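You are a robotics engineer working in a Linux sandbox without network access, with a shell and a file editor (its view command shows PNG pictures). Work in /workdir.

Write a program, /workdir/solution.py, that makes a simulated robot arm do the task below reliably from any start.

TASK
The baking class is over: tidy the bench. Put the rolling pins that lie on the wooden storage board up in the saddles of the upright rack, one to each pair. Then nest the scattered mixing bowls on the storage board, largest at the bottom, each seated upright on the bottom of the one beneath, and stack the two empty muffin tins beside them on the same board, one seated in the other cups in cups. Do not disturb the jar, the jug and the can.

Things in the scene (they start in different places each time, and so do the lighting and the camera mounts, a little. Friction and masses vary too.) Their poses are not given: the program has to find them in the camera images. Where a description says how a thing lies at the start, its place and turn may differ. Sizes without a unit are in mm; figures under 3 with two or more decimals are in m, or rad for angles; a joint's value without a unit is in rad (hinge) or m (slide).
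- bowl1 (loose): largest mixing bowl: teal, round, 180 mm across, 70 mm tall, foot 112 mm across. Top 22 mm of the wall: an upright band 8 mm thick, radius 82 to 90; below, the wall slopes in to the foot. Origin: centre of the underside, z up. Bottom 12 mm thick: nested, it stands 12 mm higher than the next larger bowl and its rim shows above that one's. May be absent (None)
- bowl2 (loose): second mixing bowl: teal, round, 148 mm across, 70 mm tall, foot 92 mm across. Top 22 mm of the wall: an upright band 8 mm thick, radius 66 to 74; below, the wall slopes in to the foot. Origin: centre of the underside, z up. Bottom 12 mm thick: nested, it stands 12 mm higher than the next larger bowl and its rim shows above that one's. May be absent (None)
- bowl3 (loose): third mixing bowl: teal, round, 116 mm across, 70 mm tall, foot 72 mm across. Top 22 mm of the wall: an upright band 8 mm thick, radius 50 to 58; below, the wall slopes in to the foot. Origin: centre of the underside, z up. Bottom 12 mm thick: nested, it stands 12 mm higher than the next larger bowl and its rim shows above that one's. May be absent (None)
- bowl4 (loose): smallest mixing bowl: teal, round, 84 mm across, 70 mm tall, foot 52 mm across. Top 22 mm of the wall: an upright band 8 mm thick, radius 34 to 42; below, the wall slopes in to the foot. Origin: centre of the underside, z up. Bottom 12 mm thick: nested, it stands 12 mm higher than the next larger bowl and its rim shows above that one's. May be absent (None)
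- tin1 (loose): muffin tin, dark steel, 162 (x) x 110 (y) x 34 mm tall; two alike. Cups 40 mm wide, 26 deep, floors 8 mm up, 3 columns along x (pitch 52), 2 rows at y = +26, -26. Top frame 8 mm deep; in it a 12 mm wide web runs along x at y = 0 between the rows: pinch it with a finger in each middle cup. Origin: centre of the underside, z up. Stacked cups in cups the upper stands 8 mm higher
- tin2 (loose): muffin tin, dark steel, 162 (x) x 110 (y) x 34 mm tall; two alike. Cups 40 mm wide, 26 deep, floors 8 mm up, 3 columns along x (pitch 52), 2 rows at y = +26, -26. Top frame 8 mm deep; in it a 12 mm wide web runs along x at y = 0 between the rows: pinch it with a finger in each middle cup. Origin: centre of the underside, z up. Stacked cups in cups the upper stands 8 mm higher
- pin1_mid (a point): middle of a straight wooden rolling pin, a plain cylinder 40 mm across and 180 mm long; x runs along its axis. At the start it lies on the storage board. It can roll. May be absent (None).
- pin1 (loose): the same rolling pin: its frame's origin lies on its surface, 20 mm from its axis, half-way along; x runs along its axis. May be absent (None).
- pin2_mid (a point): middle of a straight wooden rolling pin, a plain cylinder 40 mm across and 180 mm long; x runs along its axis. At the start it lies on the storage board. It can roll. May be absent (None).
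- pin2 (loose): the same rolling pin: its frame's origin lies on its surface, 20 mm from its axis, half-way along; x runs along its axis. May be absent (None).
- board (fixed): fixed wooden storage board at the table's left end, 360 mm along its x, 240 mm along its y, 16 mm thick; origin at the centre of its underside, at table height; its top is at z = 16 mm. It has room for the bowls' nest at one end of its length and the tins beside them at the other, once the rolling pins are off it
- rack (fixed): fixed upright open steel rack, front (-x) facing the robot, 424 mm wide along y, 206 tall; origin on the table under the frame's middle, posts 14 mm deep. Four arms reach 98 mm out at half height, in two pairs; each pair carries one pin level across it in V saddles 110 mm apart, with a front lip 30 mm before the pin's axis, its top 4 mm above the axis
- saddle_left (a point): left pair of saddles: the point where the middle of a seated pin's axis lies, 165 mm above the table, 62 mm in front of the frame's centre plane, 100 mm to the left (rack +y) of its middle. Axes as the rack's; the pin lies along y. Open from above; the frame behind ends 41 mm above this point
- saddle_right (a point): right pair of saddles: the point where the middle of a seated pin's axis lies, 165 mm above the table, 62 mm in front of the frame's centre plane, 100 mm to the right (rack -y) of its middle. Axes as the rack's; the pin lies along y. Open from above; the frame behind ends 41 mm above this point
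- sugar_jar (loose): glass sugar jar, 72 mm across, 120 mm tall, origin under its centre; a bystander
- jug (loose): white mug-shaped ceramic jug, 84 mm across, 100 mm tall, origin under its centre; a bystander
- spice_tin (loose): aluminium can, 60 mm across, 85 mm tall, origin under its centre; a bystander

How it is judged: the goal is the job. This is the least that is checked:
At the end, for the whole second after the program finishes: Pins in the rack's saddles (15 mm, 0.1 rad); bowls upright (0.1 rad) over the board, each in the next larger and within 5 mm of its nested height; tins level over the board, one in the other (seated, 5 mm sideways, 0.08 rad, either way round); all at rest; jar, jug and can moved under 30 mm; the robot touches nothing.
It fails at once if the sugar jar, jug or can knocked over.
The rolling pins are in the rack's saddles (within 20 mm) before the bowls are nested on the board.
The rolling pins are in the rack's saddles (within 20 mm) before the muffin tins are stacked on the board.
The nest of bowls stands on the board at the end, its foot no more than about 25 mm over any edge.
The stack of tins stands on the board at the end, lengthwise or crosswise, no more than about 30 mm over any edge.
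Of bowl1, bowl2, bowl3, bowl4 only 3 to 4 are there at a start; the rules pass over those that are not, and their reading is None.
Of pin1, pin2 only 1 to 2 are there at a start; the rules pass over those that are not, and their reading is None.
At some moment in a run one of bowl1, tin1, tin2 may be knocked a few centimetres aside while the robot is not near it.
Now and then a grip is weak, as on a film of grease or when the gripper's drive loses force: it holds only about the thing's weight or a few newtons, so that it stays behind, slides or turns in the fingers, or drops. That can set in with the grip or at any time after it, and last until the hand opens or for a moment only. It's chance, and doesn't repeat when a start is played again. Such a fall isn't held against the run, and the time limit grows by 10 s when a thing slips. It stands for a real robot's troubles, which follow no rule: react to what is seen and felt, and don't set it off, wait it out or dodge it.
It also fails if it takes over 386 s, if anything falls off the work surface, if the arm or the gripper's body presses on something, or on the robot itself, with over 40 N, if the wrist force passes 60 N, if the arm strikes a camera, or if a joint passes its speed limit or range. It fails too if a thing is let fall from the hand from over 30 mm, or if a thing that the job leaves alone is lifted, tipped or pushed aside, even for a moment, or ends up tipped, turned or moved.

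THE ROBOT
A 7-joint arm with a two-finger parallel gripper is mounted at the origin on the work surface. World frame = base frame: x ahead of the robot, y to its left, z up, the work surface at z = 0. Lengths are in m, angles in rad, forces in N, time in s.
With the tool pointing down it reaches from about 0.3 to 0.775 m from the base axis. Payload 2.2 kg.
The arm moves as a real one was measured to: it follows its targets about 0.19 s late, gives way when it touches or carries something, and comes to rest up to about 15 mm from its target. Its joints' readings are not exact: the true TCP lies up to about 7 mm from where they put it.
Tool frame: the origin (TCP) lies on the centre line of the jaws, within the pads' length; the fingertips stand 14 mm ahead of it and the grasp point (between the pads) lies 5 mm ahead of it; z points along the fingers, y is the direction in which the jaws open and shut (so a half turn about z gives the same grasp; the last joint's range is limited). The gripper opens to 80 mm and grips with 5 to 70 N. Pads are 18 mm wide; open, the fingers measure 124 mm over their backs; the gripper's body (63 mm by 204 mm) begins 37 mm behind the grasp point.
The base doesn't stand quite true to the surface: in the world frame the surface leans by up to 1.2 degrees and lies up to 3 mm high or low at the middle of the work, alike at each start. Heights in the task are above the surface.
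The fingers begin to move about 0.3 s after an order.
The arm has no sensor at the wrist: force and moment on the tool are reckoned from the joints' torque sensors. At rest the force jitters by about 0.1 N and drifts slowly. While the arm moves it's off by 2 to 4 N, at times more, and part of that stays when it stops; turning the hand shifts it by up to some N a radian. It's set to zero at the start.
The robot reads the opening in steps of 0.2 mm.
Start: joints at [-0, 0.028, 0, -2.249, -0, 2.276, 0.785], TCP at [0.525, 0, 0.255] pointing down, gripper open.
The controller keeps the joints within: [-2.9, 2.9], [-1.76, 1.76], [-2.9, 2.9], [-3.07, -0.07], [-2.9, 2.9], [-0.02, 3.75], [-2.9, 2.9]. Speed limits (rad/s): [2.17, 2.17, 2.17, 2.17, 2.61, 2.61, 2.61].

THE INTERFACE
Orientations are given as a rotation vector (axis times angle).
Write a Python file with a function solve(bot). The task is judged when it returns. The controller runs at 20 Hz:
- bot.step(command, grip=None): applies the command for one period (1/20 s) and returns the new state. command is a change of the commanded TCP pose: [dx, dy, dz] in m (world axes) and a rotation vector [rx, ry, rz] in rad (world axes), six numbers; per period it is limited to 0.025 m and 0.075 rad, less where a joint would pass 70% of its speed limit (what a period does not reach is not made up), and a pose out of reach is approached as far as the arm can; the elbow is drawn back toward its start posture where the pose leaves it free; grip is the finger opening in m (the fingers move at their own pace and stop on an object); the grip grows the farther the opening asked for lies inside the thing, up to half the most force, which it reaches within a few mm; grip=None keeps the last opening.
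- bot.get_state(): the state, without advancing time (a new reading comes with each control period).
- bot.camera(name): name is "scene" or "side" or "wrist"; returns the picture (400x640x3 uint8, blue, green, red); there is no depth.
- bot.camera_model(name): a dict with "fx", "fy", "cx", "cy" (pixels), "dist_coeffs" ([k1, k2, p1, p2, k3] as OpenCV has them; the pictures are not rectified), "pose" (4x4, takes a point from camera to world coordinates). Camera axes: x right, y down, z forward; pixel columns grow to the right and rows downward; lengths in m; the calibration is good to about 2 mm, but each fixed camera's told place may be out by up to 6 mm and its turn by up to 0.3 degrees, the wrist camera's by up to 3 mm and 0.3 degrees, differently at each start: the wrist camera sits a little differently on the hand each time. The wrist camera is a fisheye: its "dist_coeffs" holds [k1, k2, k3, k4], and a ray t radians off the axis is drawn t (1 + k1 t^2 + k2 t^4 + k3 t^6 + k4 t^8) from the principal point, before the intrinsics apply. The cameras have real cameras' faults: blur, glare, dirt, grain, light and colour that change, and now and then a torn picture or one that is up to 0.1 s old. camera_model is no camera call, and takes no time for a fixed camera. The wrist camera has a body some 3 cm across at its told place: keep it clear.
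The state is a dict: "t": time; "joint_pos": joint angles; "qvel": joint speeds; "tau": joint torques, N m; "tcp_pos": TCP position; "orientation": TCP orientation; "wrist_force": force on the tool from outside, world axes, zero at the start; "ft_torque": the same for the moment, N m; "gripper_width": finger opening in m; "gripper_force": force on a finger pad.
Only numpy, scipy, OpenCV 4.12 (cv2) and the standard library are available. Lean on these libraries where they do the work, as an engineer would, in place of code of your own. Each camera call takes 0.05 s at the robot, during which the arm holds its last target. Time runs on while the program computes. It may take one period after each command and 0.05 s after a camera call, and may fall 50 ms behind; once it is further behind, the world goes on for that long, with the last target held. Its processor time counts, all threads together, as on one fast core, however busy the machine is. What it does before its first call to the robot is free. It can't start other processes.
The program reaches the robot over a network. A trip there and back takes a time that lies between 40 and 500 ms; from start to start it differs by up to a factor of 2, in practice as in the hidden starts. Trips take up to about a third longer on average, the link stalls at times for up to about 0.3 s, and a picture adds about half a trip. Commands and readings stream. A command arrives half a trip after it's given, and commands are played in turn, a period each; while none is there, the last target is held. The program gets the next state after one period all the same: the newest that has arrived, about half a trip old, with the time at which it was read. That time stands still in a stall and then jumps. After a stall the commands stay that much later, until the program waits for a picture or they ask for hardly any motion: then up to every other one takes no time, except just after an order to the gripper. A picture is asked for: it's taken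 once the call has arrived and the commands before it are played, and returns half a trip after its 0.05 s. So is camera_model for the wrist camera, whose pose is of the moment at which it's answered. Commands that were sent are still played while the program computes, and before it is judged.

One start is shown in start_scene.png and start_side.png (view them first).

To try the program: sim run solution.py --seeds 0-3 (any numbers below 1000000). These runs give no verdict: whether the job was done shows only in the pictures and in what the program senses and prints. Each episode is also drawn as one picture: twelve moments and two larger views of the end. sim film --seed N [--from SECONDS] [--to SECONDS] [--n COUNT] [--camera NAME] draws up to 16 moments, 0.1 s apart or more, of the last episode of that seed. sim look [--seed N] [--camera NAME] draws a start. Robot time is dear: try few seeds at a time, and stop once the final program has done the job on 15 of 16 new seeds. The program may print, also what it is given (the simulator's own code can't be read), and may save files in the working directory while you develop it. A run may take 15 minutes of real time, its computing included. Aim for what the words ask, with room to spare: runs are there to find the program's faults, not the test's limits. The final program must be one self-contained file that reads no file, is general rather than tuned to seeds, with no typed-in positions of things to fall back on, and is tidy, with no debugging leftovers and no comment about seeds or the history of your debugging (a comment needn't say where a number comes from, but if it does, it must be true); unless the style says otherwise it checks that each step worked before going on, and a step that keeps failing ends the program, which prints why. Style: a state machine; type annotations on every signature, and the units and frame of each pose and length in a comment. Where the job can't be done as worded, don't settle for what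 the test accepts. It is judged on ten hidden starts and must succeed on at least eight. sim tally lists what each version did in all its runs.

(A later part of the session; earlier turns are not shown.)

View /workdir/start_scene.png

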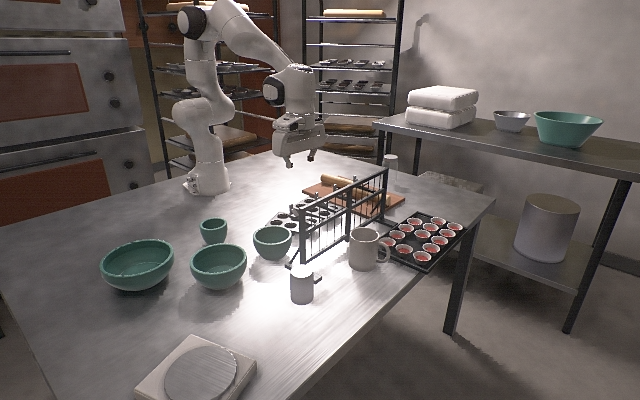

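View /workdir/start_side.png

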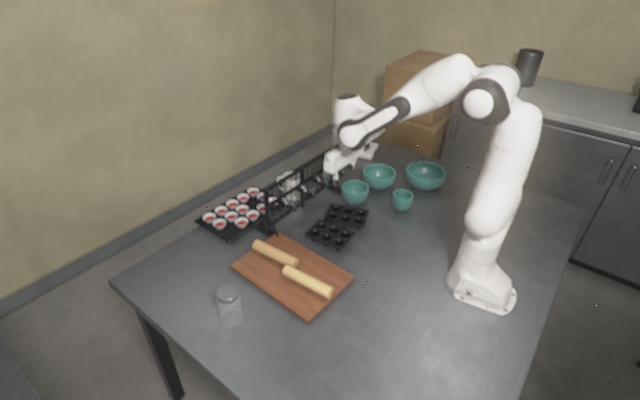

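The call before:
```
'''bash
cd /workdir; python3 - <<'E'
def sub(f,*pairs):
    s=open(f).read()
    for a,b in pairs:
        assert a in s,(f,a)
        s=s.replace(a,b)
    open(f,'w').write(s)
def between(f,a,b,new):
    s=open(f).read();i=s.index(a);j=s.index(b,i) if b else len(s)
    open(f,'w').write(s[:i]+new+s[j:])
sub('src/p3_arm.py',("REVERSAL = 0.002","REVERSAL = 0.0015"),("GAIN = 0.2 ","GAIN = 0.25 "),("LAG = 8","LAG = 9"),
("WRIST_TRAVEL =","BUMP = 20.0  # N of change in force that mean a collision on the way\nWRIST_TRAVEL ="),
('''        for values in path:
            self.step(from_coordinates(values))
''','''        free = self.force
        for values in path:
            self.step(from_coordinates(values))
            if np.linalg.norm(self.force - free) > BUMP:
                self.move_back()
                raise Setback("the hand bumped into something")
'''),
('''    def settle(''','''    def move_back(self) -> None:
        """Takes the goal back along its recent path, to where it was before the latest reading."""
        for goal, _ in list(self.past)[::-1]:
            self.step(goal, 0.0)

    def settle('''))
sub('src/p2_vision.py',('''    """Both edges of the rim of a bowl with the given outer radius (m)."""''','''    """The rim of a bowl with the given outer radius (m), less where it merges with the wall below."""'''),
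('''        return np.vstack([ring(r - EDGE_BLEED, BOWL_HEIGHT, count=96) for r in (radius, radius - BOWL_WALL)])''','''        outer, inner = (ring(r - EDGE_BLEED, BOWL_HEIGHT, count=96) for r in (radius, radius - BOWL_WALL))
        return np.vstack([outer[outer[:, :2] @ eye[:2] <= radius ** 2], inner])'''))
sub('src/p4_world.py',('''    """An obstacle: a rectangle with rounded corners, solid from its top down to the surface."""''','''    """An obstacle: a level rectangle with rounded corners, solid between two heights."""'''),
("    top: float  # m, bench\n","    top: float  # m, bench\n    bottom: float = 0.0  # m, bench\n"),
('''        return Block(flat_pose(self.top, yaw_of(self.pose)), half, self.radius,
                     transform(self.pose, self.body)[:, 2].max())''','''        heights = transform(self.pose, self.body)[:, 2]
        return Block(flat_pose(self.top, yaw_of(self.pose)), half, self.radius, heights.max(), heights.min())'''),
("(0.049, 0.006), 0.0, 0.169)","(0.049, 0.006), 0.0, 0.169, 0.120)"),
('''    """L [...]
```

```text
seed 0: stopped at 386.01 s: out of time (386.01 s, 6.74 s of it while the program computed)
  peaks (forces smoothed over 0.04 s; joint_speed as a share of its limit): {'wrist_N': 9.81, 'joint_speed': 0.5}
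  printed:
       13.7 fingers  (-1.1,1.4,-0.8) yaw 0.000 tilt 0.000 q 0.61 s 6.00
       13.7 found pin (583.9,320.2,36.1) yaw 2.794 tilt 0.000 q 0.94 s 1.85
       13.7 found tin (551.7,-30.2,0.0) yaw 0.336 tilt 0.000 q 0.87 s 1.97
       13.7 found tin (498.9,135.9,-0.5) yaw 0.109 tilt 0.001 q 0.81 s 2.00
       13.7 found 148 mm (509.6,-497.3,0.1) yaw -0.000 tilt 0.000 q 0.86 s 1.82
       13.7 found 180 mm (386.1,-370.9,-0.3) yaw 0.000 tilt 0.001 q 0.84 s 1.33
       13.7 found 84 mm  (428.2,-196.9,-0.2) yaw -0.000 tilt 0.000 q 0.77 s 2.00
       13.7 found 116 mm (569.7,-284.2,-0.2) yaw -0.000 tilt 0.000 q 0.71 s 1.97
       13.7 byst  [469.5 534.7 45.5]
       13.7 byst  [694.1 -224.6 36.3]
       13.7 byst  [151.4 -330.1 35.5]
     13.7 s  found pins: 1, bowls: 4, tins: 2
       20.8 measure pin (583.4,316.2,41.4) yaw 2.796 tilt 0.049 q 0.92 s 0.86
       20.8 grip pin [583.9 316.6 41.3 0.0 0.0 2797.4 0.2]
       33.2 closed pin [39.1 35.0 1.5 -0.6 0.4 -5.1 1.9 -2.3 -5.9 -11.8 1.2]
       34.6 hold pin (582.2,316.1,54.2) yaw 2.791 tilt 0.022 q 0.75 s 0.32 [0.7 -0.2 -2.1 0.2 15.7 4.6]
       34.6 place pin [647.7 149.0 170.1 8.4 -349.9 1594.9 0.0]
       38.4 hold pin (650.1,150.9,210.0) yaw 1.591 tilt 0.354 q 0.60 s 0.32 [0.8 -0.1 -0.5 -0.0 10.1 0.9]
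       44.7 down pin [1.0 -0.5 0.2 0.9 -2.5 -0.0 1.0 -15.7 -5.7 3.3 39.1]
       49.0 measure pin (646.5,153.2,169.9) yaw 1.594 tilt 0.003 q 0.71 s 1.00
     49.0 s  the pin is in place
       52.3 measure pin (648.6,153.5,166.0) yaw 1.598 tilt 0.005 q 0.95 s 1.00
       56.4 measure 180 mm (320.1,-361.3,-0.0) yaw -0.000 tilt 0.003 q 0.65 s 0.97
       58.2 measure 180 mm (319.2,-361.9,-0.6) yaw 0.000 tilt 0.005 q 0.73 s 1.00
       58.2 grip 180 mm [276.1 -287.2 65.6 -0.0 -0.4 523.6 0.0]
       70.0 closed 180 mm [7.9 34.4 -1.6 1.0 2.2 -11.9 -9.2 0.4 -4.6 0.0 0.4]
       71.5 hold 180 mm (326.3,-349.6,10.3) yaw 0.001 tilt 0.170 q 0.65 s 0.09 [1.6 -0.1 0.9 7.1 170.1 -9.9]
     71.5 s  GRASP failed: the 180 mm bowl slid 2 mm and turned 0.17 rad in the hand
       72.0 place 180 mm [256.5 -280.6 69.3 -91.0 143.9 517.0 1.0]
       73.7 hold 180 mm (300.3,-352.1,36.2) yaw -0.003 tilt 0.014 q 0.65 s 0.09 [0.0 0.2 0.0 1.4 -3.4 -0.7]
       79.8 down 180 mm [1.0 2.6 -1.9 4.4 -8.3 -5.1 0.1 -4.3 0.0 3.5 7.9]
       81.0 down 180 mm [0.0 2.7 -2.8 1.2 -9.5 -12.7 -0.1 -3.2 -1.4 4.7 8.1]
       85.2 measure 180 mm (279.1,-358.3,-0.7) yaw -0.000 tilt 0.003 q 0.71 s 1.00
       85.2 grip 180 mm [236.4 -283.7 65.7 0.0 -0.1 523.6 0.1]
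       97.0 closed 180 mm [7.9 34.5 1.6 3.1 -0.3 -10.3 -9.6 4.1 -4.0 0.0 1.9]
       98.6 hold 180 mm (274.9,-353.3,9.3) yaw 0.024 tilt 0.012 q 0.68 s 0.10 [1.0 0.0 5.7 8.0 -0.4 -19.8]
     98.6 s  GRASP failed: the 180 mm bowl slid 6 mm and turned 0.01 rad in the hand
       99.2 place 180 mm [266.1 -283.3 71.4 -6.7 -4.4 523.6 1.0]
       100.9 hold 180 mm (309.1,-354.7,32.2) yaw 0.025 tilt 0.017 q 0.77 s 0.10 [0.2 -0.2 -0.5 -3.2 13.1 -4.7]
       107.4 down 180 mm [0.0 3.5 -4.1 -3.6 -1.0 -1.8 -1.4 -3.5 0.8 1.1 7.9]
       111.4 measure 180 mm (304.5,-354.7,-0.7) yaw -0.000 tilt 0.002 q 0.70 s 1.00
       111.4 grip 180 mm [261.6 -280.0 65.6 0.0 -0.3 523.6 0.0]
       123.2 closed 180 mm [7.9 34.6 -2.4 0.6 2.1 -14.7 -8.5 1.8 -4.0 1.0 0.6]
       124.8 hold 180 mm (302.4,-346.9,10.4) yaw 0.009 tilt 0.006 q 0.81 s 0.10 [0.4 -1.2 0.6 -2.0 -3.7 -8.3]
       124.8 place 180 mm [508.1 381.8 84.1 -0.0 -0.0 1047.2 0.0]
       130.7 hold 180 mm (586.0,331.2,79.5) yaw 0.513 tilt 0.031 q 0.81 s 0.10 [0.4 -1.1 0.6 -1.5 -3.3 -7.7]
       137.6 down 180 mm [0.0 3.5 -1.7 1.7 2.0 -6.2 -3.8 -6.0 -2.5 2.1 7.9]
       141.7 measure 180 mm (582.9,340.3,16.8) yaw 0.000 tilt 0.014 q 0.91 s 0.94
    141.7 s  the 180 mm bowl is in place
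       143.2 measure 180 mm (582.8,340.5,16.8) yaw 0.000 tilt 0.010 q 0.92 s 0.94
       147.6 measure 148 mm (508.9,-499.1,-0.5) yaw 0.000 tilt 0.014 q 0.82 s 1.00
       147.6 grip 148 mm [473.7 -437.5 72.9 -0.5 -0.2 523.6 0.0]
       159.4 closed 148 mm [7.7 34.5 1.9 -0.6 3.0 2.2 6.2 -0.4 -4.8 0.7 0.8]
       160.8 hold 148 mm (506.6,-498.9,12.6) yaw 0.022 tilt 0.028 q 0.78 s 0.17 [1.4 -1.6 0.7 -10.8 -25.1 -22.6]
       160.8 place 148 mm [522.7 377.2 104.0 -0.0 -0.0 1047.2 0.0]
       167.6 hold 148 mm (585.4,336.3,134.8) yaw 0.540 tilt 0.038 q 0.77 s 0.17 [1.5 -1.4 0.7 -1.6 -12.1 -23.5]
       167.6 nest 180 mm (582.7,340.8,16.1) yaw 0.000 tilt 0.000 q 0.74 s 0.43
       174.7 down 148 mm [1.0 1.6 0.9 0.0 0.3 -11.0 -1.4 -7.7 -0.7 3.6 7.7]
       178.7 measure 148 mm (584.5,342.0,29.7) yaw -0.000 tilt 0.016 q 0.91 s 0.96
    178.7 s  the 148 mm bowl is in place
       182.7 measure 116 mm (570.1,-284.5,0.5) yaw 0.000 tilt 0.007 q 0.74 s 1.00
       182.7 grip 116 mm [531.3 -246.4 73.1 -0.0 -0.1 785.4 0.0]
       194.4 closed 116 mm [8.1 35.6 0.1 -1.4 4.3 5.3 3.1 -1.4 -6.1 -0.9 -1.5]
       195.8 hold 116 mm (572.0,-282.3,13.2) yaw 0.002 tilt 0.022 q 0.25 s 0.42 [0.1 0.4 -0.3 5.9 23.9 -1.6]
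       195.8 place 116 mm [546.4 380.3 117.3 -0.0 -0.0 785.4 0.0]
       201.2 hold 116 mm (587.1,337.6,112.9) yaw 0.009 tilt 0.010 q 0.24 s 0.42 [0.6 0.4 0.0 8.7 13.5 -6.9]
       201.2 nest 180 mm (582.5,342.1,16.3) yaw -0.000 tilt 0.000 q 0.80 s 0.53
       208.3 down 116 mm [0.0 2.8 -0.4 0.3 -2.3 -3.8 -3.0 -6.1 0.5 3.3 8.1]
       212.2 measure 116 mm (588.0,345.7,42.2) yaw 0.000 tilt 0.008 q 0.87 s 1.00
    212.2 s  the 116 mm bowl is in place
       215.9 measure 84 mm  (428.9,-198.1,0.8) yaw 0.000 tilt 0.014 q 0.79 s 1.00
       215.9 grip 84 mm  [401.3 -170.7 73.2 -0.2 0.1 785.4 0.0]
       227.6 closed 84 mm  [8.7 33.9 1.7 -3.8 2.0 4.7 7.1 -7.7 -6.4 -0.3 -0.2]
       229.1 hold 84 mm  (427.1,-195.5,15.5) yaw -0.007 tilt 0.019 q 0.64 s 0.42 [-0.6 -1.0 -0.0 -0.4 -18.0 4.6]
       229.1 place 84 mm  [559.9 372.1 127.0 -0.0 -0.0 785.4 0.0]
       233.8 hold 84 mm  (587.8,341.8,126.0) yaw -0.003 tilt 0.035 q 0.59 s 0.42 [-0.6 -0.9 0.1 -3.6 -16.5 4.5]
       233.8 nest 180 mm (582.7,342.1,16.7) yaw 0.000 tilt 0.001 q 0.81 s 0.61
       240.3 down 84 mm  [1.0 -2.3 4.4 0.7 4.5 -5.1 5.6 -6.1 -0.3 4.1 8.7]
       244.3 measure 84 mm  (590.5,348.6,55.6) yaw 0.000 tilt 0.018 q 0.89 s 1.00
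    244.3 s  the 84 mm bowl is in place
       248.5 measure tin (499.8,131.5,-1.0) yaw 0.104 tilt 0.012 q 0.74 s 1.00
       248.5 grip tin [499.2 131.7 33.8 -0.1 -0.7 3245.9 0.3]
       260.2 closed tin [11.6 35.0 -2.8 -3.1 0.1 -1.0 -10.4 -3.0 -1.7 -11.8 0.1]
       261.7 hold tin (498.9,130.9,16.1) yaw -3.037 tilt 0.003 q 0.63 s 0.46 [0.7 -0.4 -1.5 5.2 7.0 -1.2]
       261.7 place tin [376.9 361.0 48.6 -7.5 -4.4 1457.7 0.0]
       265.0 hold tin (378.8,357.1,42.2) yaw 1.463 tilt 0.015 q 0.57 s 0.46 [-0.0 0.1 0.7 -2.3 3.6 -3.7]
       270.9 down tin [1.0 -1.6 2.2 0.4 2.9 -3.9 6.1 -8.9 -5.4 2.9 11.6]
       274.7 measure tin (377.4,358.2,14.4) yaw 1.454 tilt 0.021 q 0.81 s 1.00
    274.7 s  the tin is in place
       277.9 measure tin (551.6,-31.4,1.0) yaw 0.334 tilt 0.009 q 0.86 s 0.99
       277.9 grip tin [502.4 -48.2 34.6 -0.3 0.2 334.2 3.2]
       289.8 closed tin [19.0 33.9 -4.6 -3.8 -1.9 -2.9 -6.2 -5.8 -3.6 -0.2 -0.1]
    289.8 s  GRASP failed: the fingers closed to 19 mm on the tin
       294.1 measure tin (552.0,-31.7,1.3) yaw 0.346 tilt 0.009 q 0.87 s 1.00
       294.1 grip tin [503.0 -49.1 34.9 -0.4 0.4 345.5 3.2]
       305.9 closed tin [18.5 33.8 -2.8 0.8 -1.0 -1.8 -8.8 2.2 -1.5 1.0 -0.4]
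    305.9 s  GRASP failed: the fingers closed to 18 mm on the tin
       310.1 measure tin (551.2,-30.2,1.0) yaw 0.330 tilt 0.013 q 0.87 s 1.00
       310.1 grip tin [502.1 -46.7 34.7 -0.4 0.3 329.6 3.2]
       321.8 closed tin [18.8 33.6 -2.9 2.1 -1.4 1.1 3.4 0.6 -3.0 1.1 -1.1]
    321.8 s  GRASP failed: the fingers closed to 19 mm on the tin
       326.0 measure tin (550.4,-27.7,1.1) yaw 0.305 tilt 0.013 q 0.87 s 1.00
       326.0 grip tin [500.8 -43.0 34.8 -0.4 0.4 304.5 3.2]
       337.7 closed tin [19.3 33.7 -2.6 2.0 -2.5 1.0 -7.6 3.1 -2.0 0.7 -1.1]
    337.7 s  GRASP failed: the fingers closed to 19 mm on the tin
       341.8 measure tin (549.9,-25.3,0.9) yaw 0.282 tilt 0.013 q 0.86 s 1.00
       341.8 grip tin [500.0 -39.4 34.6 -0.3 0.4 281.5 3.3]
       353.6 closed tin [16.8 33.9 3.8 -0.6 2.5 -0.8 -1.0 0.1 -2.4 0.2 -0.3]
       355.1 hold tin (544.0,-23.6,11.3) yaw 0.298 tilt 0.043 q 0.61 s 0.49 [0.7 -0.7 -0.6 -12.1 -33.3 -9.8]
       355.1 place tin [408.9 -40.2 35.9 21.0 -28.5 281.3 1.0]
       357.1 hold tin (452.0,-25.4,56.0) yaw 0.290 tilt 0.016 q 0.60 s 0.49 [0.3 -0.3 -0.6 -3.4 -12.9 6.0]
       363.1 down tin [1.0 2.8 1.3 1.8 -0.8 -1.0 3.5 -2.8 0.2 1.7 16.8]
       367.2 measure tin (460.0,-26.8,1.2) yaw 0.287 tilt 0.002 q 0.83 s 1.00
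       367.2 grip tin [459.7 -26.8 34.7 -0.2 0.5 286.3 0.1]
       378.9 closed tin [11.6 35.0 4.6 0.3 -0.4 -2.4 6.0 3.9 -1.7 1.2 0.5]
       380.4 hold tin (456.0,-28.2,18.3) yaw 0.283 tilt 0.006 q 0.67 s 0.45 [0.3 -0.5 -0.9 2.2 0.1 -1.2]
       380.4 place tin [378.4 363.5 56.7 -0.3 -2.2 1452.9 0.0]
       384.0 hold tin (376.7,356.7,63.8) yaw 1.453 tilt 0.013 q 0.63 s 0.45 [0.4 0.1 0.5 3.3 8.9 2.5]
    saved data/new_1799227406821_117940309.pkl
seed 1: ran (318.07 s, 7.09 s of it while the program computed)
  peaks (forces smoothed over 0.04 s; joint_speed as a share of its limit): {'wrist_N': 11.14, 'joint_speed': 0.64}
  printed:
       14.4 fingers  (0.1,-2.2,-1.3) yaw -0.001 tilt 0.000 q 0.69 s 6.00
       14.4 found pin (510.4,373.9,36.2) yaw 0.478 tilt 0.000 q 0.92 s 2.00
       14.4 found tin (594.2,-15.0,-0.1) yaw 1.687 tilt 0.000 q 0.79 s 1.79
       14.4 found tin (465.6,-62.7,0.2) yaw 1.942 tilt 0.000 q 0.77 s 1.88
       14.4 found 116 mm (356.0,-238.7,-0.1) yaw -0.000 tilt 0.000 q 0.88 s 1.41
       14.4 found 148 mm (502.2,-442.7,-0.1) yaw 0.000 tilt 0.000 q 0.88 s 1.76
       14.4 found 180 mm (637.9,-295.2,-0.3) yaw 0.000 tilt 0.001 q 0.87 s 1.42
       14.4 found 84 mm  (487.6,-236.7,-0.2) yaw 0.000 tilt 0.000 q 0.87 s 2.00
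       14.4 byst  [511.7 582.2 46.8]
       14.4 byst  [425.1 -354.4 35.2]
     14.4 s  found pins: 1, bowls: 4, tins: 2
       19.8 measure pin (511.1,373.0,35.4) yaw 0.480 tilt 0.009 q 0.92 s 1.00
       19.8 grip pin [511.3 373.1 40.8 0.1 -0.2 480.4 0.2]
       29.2 closed pin [39.1 35.0 -0.2 -0.8 1.8 -1.5 -0.3 -2.6 3.1 2.5 -0.7]
       30.6 hold pin (512.2,372.7,51.3) yaw 0.484 tilt 0.005 q 0.84 s 0.40 [-0.4 0.3 -0.9 -0.3 -4.2 0.1]
       30.6 place pin [642.4 139.5 171.3 -3.6 -350.0 1560.6 0.0]
       34.0 hold pin (645.0,139.7,208.6) yaw 1.553 tilt 0.336 q 0.82 s 0.40 [-0.4 0.2 -1.3 0.0 -6.1 1.1]
       38.4 down pin [0.0 0.1 1.2 -1.2 0.1 1.1 0.5 -0.9 5.5 2.2 39.3]
       43.1 measure pin (643.6,140.6,162.3) yaw 1.558 tilt 0.047 q 0.93 s 1.00
     43.1 s  the pin is in place
       46.3 measure pin (643.7,141.3,165.9) yaw 1.569 tilt 0.015 q 0.92 s 1.00
       50.2 measure 180 mm (638.8,-295.1,-0.3) yaw 0.000 tilt 0.008 q 0.83 s 1.00
       50.2 grip 180 mm [555.4 -317.3 65.9 -0.2 -0.6 1832.6 0.2]
       62.2 closed 180 mm [8.1 34.6 0.5 -5.7 3.9 -0.7 4.2 -3.2 0.1 8.2 1.7]
       63.6 hold 180 mm (635.2,-285.9,10.1) yaw 3.140 tilt 0.016 q 0.23 s 0.12 [-0.0 0.2 -0.0 3.1 -2.0 1.0]
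       63.6 place 180 mm [496.8 351.7 85.9 0.0 -0.0 1832.6 0.0]
     65.9 s  CARRY failed: the 180 mm bowl slipped in the fingers
       66.4 place 180 mm [372.9 106.4 69.9 0.0 -0.0 1832.6 1.0]
       69.2 hold 180 mm (442.0,132.5,37.4) yaw -3.130 tilt 0.143 q 0.45 s 0.18 [0.8 -2.2 0.5 143.0 10.2 -18.5]
       75.6 down 180 mm [1.0 1.7 0.6 -1.9 3.9 -19.6 0.6 -0.7 7.9 5.7 7.9]
       80.1 measure 180 mm (465.1,124.9,0.8) yaw 0.002 tilt 0.094 q 0.58 s 1.00
       80.1 grip 180 mm [374.3 128.5 60.1 -57.3 -75.1 1570.9 0.0]
       92.0 closed 180 mm [9.2 34.6 3.0 0.9 1.1 3.4 -12.1 -1.3 0.9 7.5 2.7]
       93.7 hold 180 mm (462.2,123.1,19.9) yaw -0.002 tilt 0.087 q 0.34 s 0.10 [-0.2 0.1 -0.3 -3.4 7.2 3.3]
       93.7 place 180 mm [492.4 380.3 82.9 -0.0 -0.0 1570.8 0.0]
       96.7 hold 180 mm (578.8,378.0,41.0) yaw -0.005 tilt 0.014 q 0.23 s 0.10 [-0.2 0.1 -0.3 -3.1 7.5 3.2]
       103.2 down 180 mm [0.0 1.7 0.1 0.1 5.9 -7.6 -0.3 2.4 6.8 3.5 8.1]
       107.4 measure 180 mm (576.9,368.8,15.7) yaw 0.000 tilt 0.012 q 0.83 s 0.96
    107.4 s  the 180 mm bowl is in place
       108.9 measure 180 mm (576.7,369.0,15.7) yaw -0.000 tilt 0.010 q 0.83 s 0.96
       113.6 measure 148 mm (502.1,-442.9,-0.1) yaw 0.000 tilt 0.002 q 0.88 s 1.00
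       113.6 grip 148 mm [467.2 -382.4 72.9 0.1 0.0 523.6 0.0]
       125.4 closed 148 mm [7.7 34.7 3.8 2.0 -1.4 -10.7 -7.4 5.1 2.2 1.7 -0.0]
       127.0 hold 148 mm (497.1,-444.2,18.7) yaw -0.001 tilt 0.006 q 0.17 s 0.13 [-0.0 0.2 -0.3 -4.7 1.7 0.4]
       127.0 place 148 mm [530.3 422.0 99.6 -0.0 -0.0 785.4 0.0]
       133.6 hold 148 mm (577.2,358.3,97.3) yaw 0.254 tilt 0.034 q 0.19 s 0.14 [-0.1 -0.3 0.4 2.8 -4.9 1.2]
       133.6 nest 180 mm (576.3,369.7,15.7) yaw 0.000 tilt 0.000 q 0.70 s 0.42
       140.6 down 148 mm [0.0 0.0 4.8 1.6 2.5 -5.0 4.1 3.0 2.5 1.6 7.9]
       144.8 measure 148 mm (579.4,382.3,28.7) yaw -0.000 tilt 0.036 q 0.88 s 1.00
    144.8 s  the 148 mm bowl is in place
       149.0 measure 116 mm (356.3,-238.2,0.2) yaw -0.000 tilt 0.007 q 0.87 s 1.00
       149.0 grip 116 mm [328.8 -191.7 73.0 0.1 -0.2 523.6 0.0]
       160.7 closed 116 mm [7.6 34.9 0.2 1.9 3.2 1.3 1.0 3.2 2.3 2.0 -0.3]
       162.3 hold 116 mm (354.5,-235.1,10.8) yaw 0.002 tilt 0.039 q 0.27 s 0.47 [0.3 0.4 0.5 18.0 36.2 -4.2]
       162.3 place 116 mm [535.3 411.6 116.2 -0.0 -0.0 1047.2 0.0]
       167.8 hold 116 mm (584.9,379.1,111.6) yaw 0.517 tilt 0.022 q 0.32 s 0.44 [0.3 0.4 0.1 13.2 39.9 -2.9]
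       167.8 nest 180 mm (577.0,382.4,15.6) yaw -0.000 tilt 0.000 q 0.72 s 0.53
    167.8 s  the nest has moved by 13 mm
       167.8 place 116 mm [535.5 424.6 116.2 -0.0 -0.0 1047.2 0.0]
       169.6 hold 116 mm (580.5,394.6,118.0) yaw 0.535 tilt 0.025 q 0.30 s 0.45 [0.4 0.4 0.4 11.2 35.0 -5.0]
       169.6 nest 180 mm (577.4,382.1,15.7) yaw -0.000 tilt 0.000 q 0.74 s 0.47
       176.3 down 116 mm [1.0 2.8 -0.9 0.7 3.3 -7.2 -4.8 1.4 3.4 3.2 7.6]
       180.5 measure 116 mm (585.0,400.2,40.8) yaw -0.000 tilt 0.030 q 0.80 s 1.00
    180.5 s  the 116 mm bowl is in place
       184.4 measure 84 mm  (488.6,-236.5,0.8) yaw -0.000 tilt 0.008 q 0.90 s 1.00
       184.4 grip 84 mm  [461.1 -209.8 73.2 -0.0 -0.0 785.4 0.0]
       196.0 closed 84 mm  [8.6 32.3 1.5 0.8 3.0 4.7 5.9 -2.1 2.4 3.9 0.1]
       197.6 hold 84 mm  (484.7,-241.2,13.4) yaw -0.002 tilt 0.014 q 0.80 s 0.42 [0.6 -0.5 0.6 -2.3 -11.5 -4.8]
       197.6 place 84 mm  [548.2 403.5 128.0 -0.0 -0.0 1570.8 0.0]
       203.5 hold 84 mm  (586.2,396.8,123.4) yaw 0.777 tilt 0.050 q 0.83 s 0.42 [0.6 -0.4 0.6 -9.0 -16.4 -4.4]
       203.5 nest 180 mm (581.3,393.4,15.3) yaw 0.000 tilt 0.001 q 0.76 s 0.63
    203.5 s  the nest has moved by 12 mm
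       203.5 place 84 mm  [552.4 414.5 128.0 -0.0 -0.0 1570.8 0.0]
       205.1 hold 84 mm  (588.8,409.8,133.1) yaw 0.796 tilt 0.029 q 0.83 s 0.42 [0.6 -0.4 0.5 -9.1 -19.9 -4.7]
       205.1 nest 180 mm (581.6,393.1,15.5) yaw -0.000 tilt 0.000 q 0.75 s 0.56
       211.6 down 84 mm  [1.0 -1.2 2.9 0.6 0.8 -1.6 3.7 -0.6 5.4 5.5 8.6]
       215.9 measure 84 mm  (590.7,413.0,52.7) yaw -0.000 tilt 0.033 q 0.83 s 1.00
    215.9 s  the 84 mm bowl is in place
       219.3 measure tin (465.2,-64.2,-0.4) yaw 1.939 tilt 0.009 q 0.72 s 1.00
       219.3 grip tin [465.4 -64.0 33.9 0.0 0.3 1939.9 0.1]
       231.0 closed tin [11.6 35.0 3.3 -2.5 1.5 1.7 8.1 -5.0 0.3 8.1 0.1]
       232.5 hold tin (463.8,-57.3,14.2) yaw 1.945 tilt 0.018 q 0.65 s 0.50 [0.9 0.4 -0.4 12.7 -2.7 -0.7]
       232.5 place tin [372.2 347.3 51.1 4.1 -12.4 1679.7 0.0]
       236.8 hold tin (371.3,348.3,48.2) yaw 1.679 tilt 0.017 q 0.70 s 0.50 [-0.3 0.1 -0.0 5.9 2.6 2.1]
       242.8 down tin [1.0 0.5 3.1 0.2 -0.7 -1.7 3.2 0.3 6.7 2.2 11.6]
       246.9 measure tin (372.9,354.3,15.3) yaw 1.682 tilt 0.010 q 0.85 s 1.00
    246.9 s  the tin is in place
       250.3 measure tin (576.6,26.7,-0.6) yaw 1.625 tilt 0.013 q 0.82 s 1.00
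       252.3 measure tin (576.2,26.2,-0.3) yaw 1.624 tilt 0.016 q 0.81 s 1.00
       252.3 grip tin [547.2 50.8 33.6 10.4 -199.1 3194.4 3.6]
       264.1 closed tin [14.8 33.4 3.3 2.2 1.7 -4.0 8.2 6.0 -5.9 7.9 -0.2]
       265.8 hold tin (572.4,25.4,13.2) yaw -1.523 tilt 0.010 q 0.65 s 0.28 [-0.1 -0.8 0.4 13.5 -6.4 3.0]
       265.8 place tin [457.4 20.3 35.9 22.7 -192.7 3193.1 1.0]
       268.0 hold tin (478.8,-5.5,52.6) yaw -1.526 tilt 0.008 q 0.64 s 0.28 [0.1 0.1 -0.3 7.4 0.6 5.8]
       274.5 down tin [1.0 2.9 -0.3 -0.5 -0.4 -3.7 -3.6 -6.1 7.7 2.6 14.6]
       279.9 measure tin (482.6,-6.8,-0.7) yaw 1.637 tilt 0.007 q 0.79 s 1.00
       279.9 grip tin [482.8 -6.7 33.6 0.2 0.2 1637.4 0.4]
       291.6 closed tin [11.6 35.0 3.6 -2.8 2.1 1.3 8.2 -5.7 0.4 7.1 -0.3]
       293.1 hold tin (482.4,0.8,14.0) yaw 1.647 tilt 0.004 q 0.72 s 0.50 [1.1 0.1 -0.5 -5.3 -5.3 -2.8]
       293.1 place tin [373.5 350.4 59.6 4.7 5.9 1679.7 0.0]
       296.7 hold tin (371.9,350.0,64.9) yaw 1.682 tilt 0.026 q 0.66 s 0.50 [0.0 0.4 -0.1 12.4 0.2 -0.6]
       303.2 down tin [1.0 -1.4 1.8 4.5 4.2 -5.6 4.1 0.1 5.8 2.1 11.6]
       304.0 down tin [1.0 2.4 1.9 4.4 5.7 -8.1 -0.9 -1.0 8.9 5.3 11.6]
       305.2 down tin [0.0 2.2 1.1 4.3 3.0 -2.2 -1.6 3.1 8.9 4.8 11.6]
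       309.2 measure tin (380.7,353.6,24.0) yaw 1.685 tilt 0.011 q 0.84 s 1.00
    309.2 s  the tin is in place
       310.8 measure tin (380.6,353.6,24.1) yaw 1.685 tilt 0.014 q 0.85 s 1.00
       313.0 measure 84 mm  (590.7,413.2,53.0) yaw -0.000 tilt 0.031 q 0.84 s 1.00
       316.3 measure pin (643.9,141.2,165.9) yaw 1.566 tilt 0.005 q 0.94 s 1.00
    316.3 s  the bench is tidy
    saved data/new_1799227441998_65447429.pkl
seed 0 drawn, picture: /workdir/pics/film_13_0.png
seed 1 drawn, picture: /workdir/pics/film_13_1.png
2 run

real	6m55.098s
user	0m0.098s
sys	0m0.020s
```

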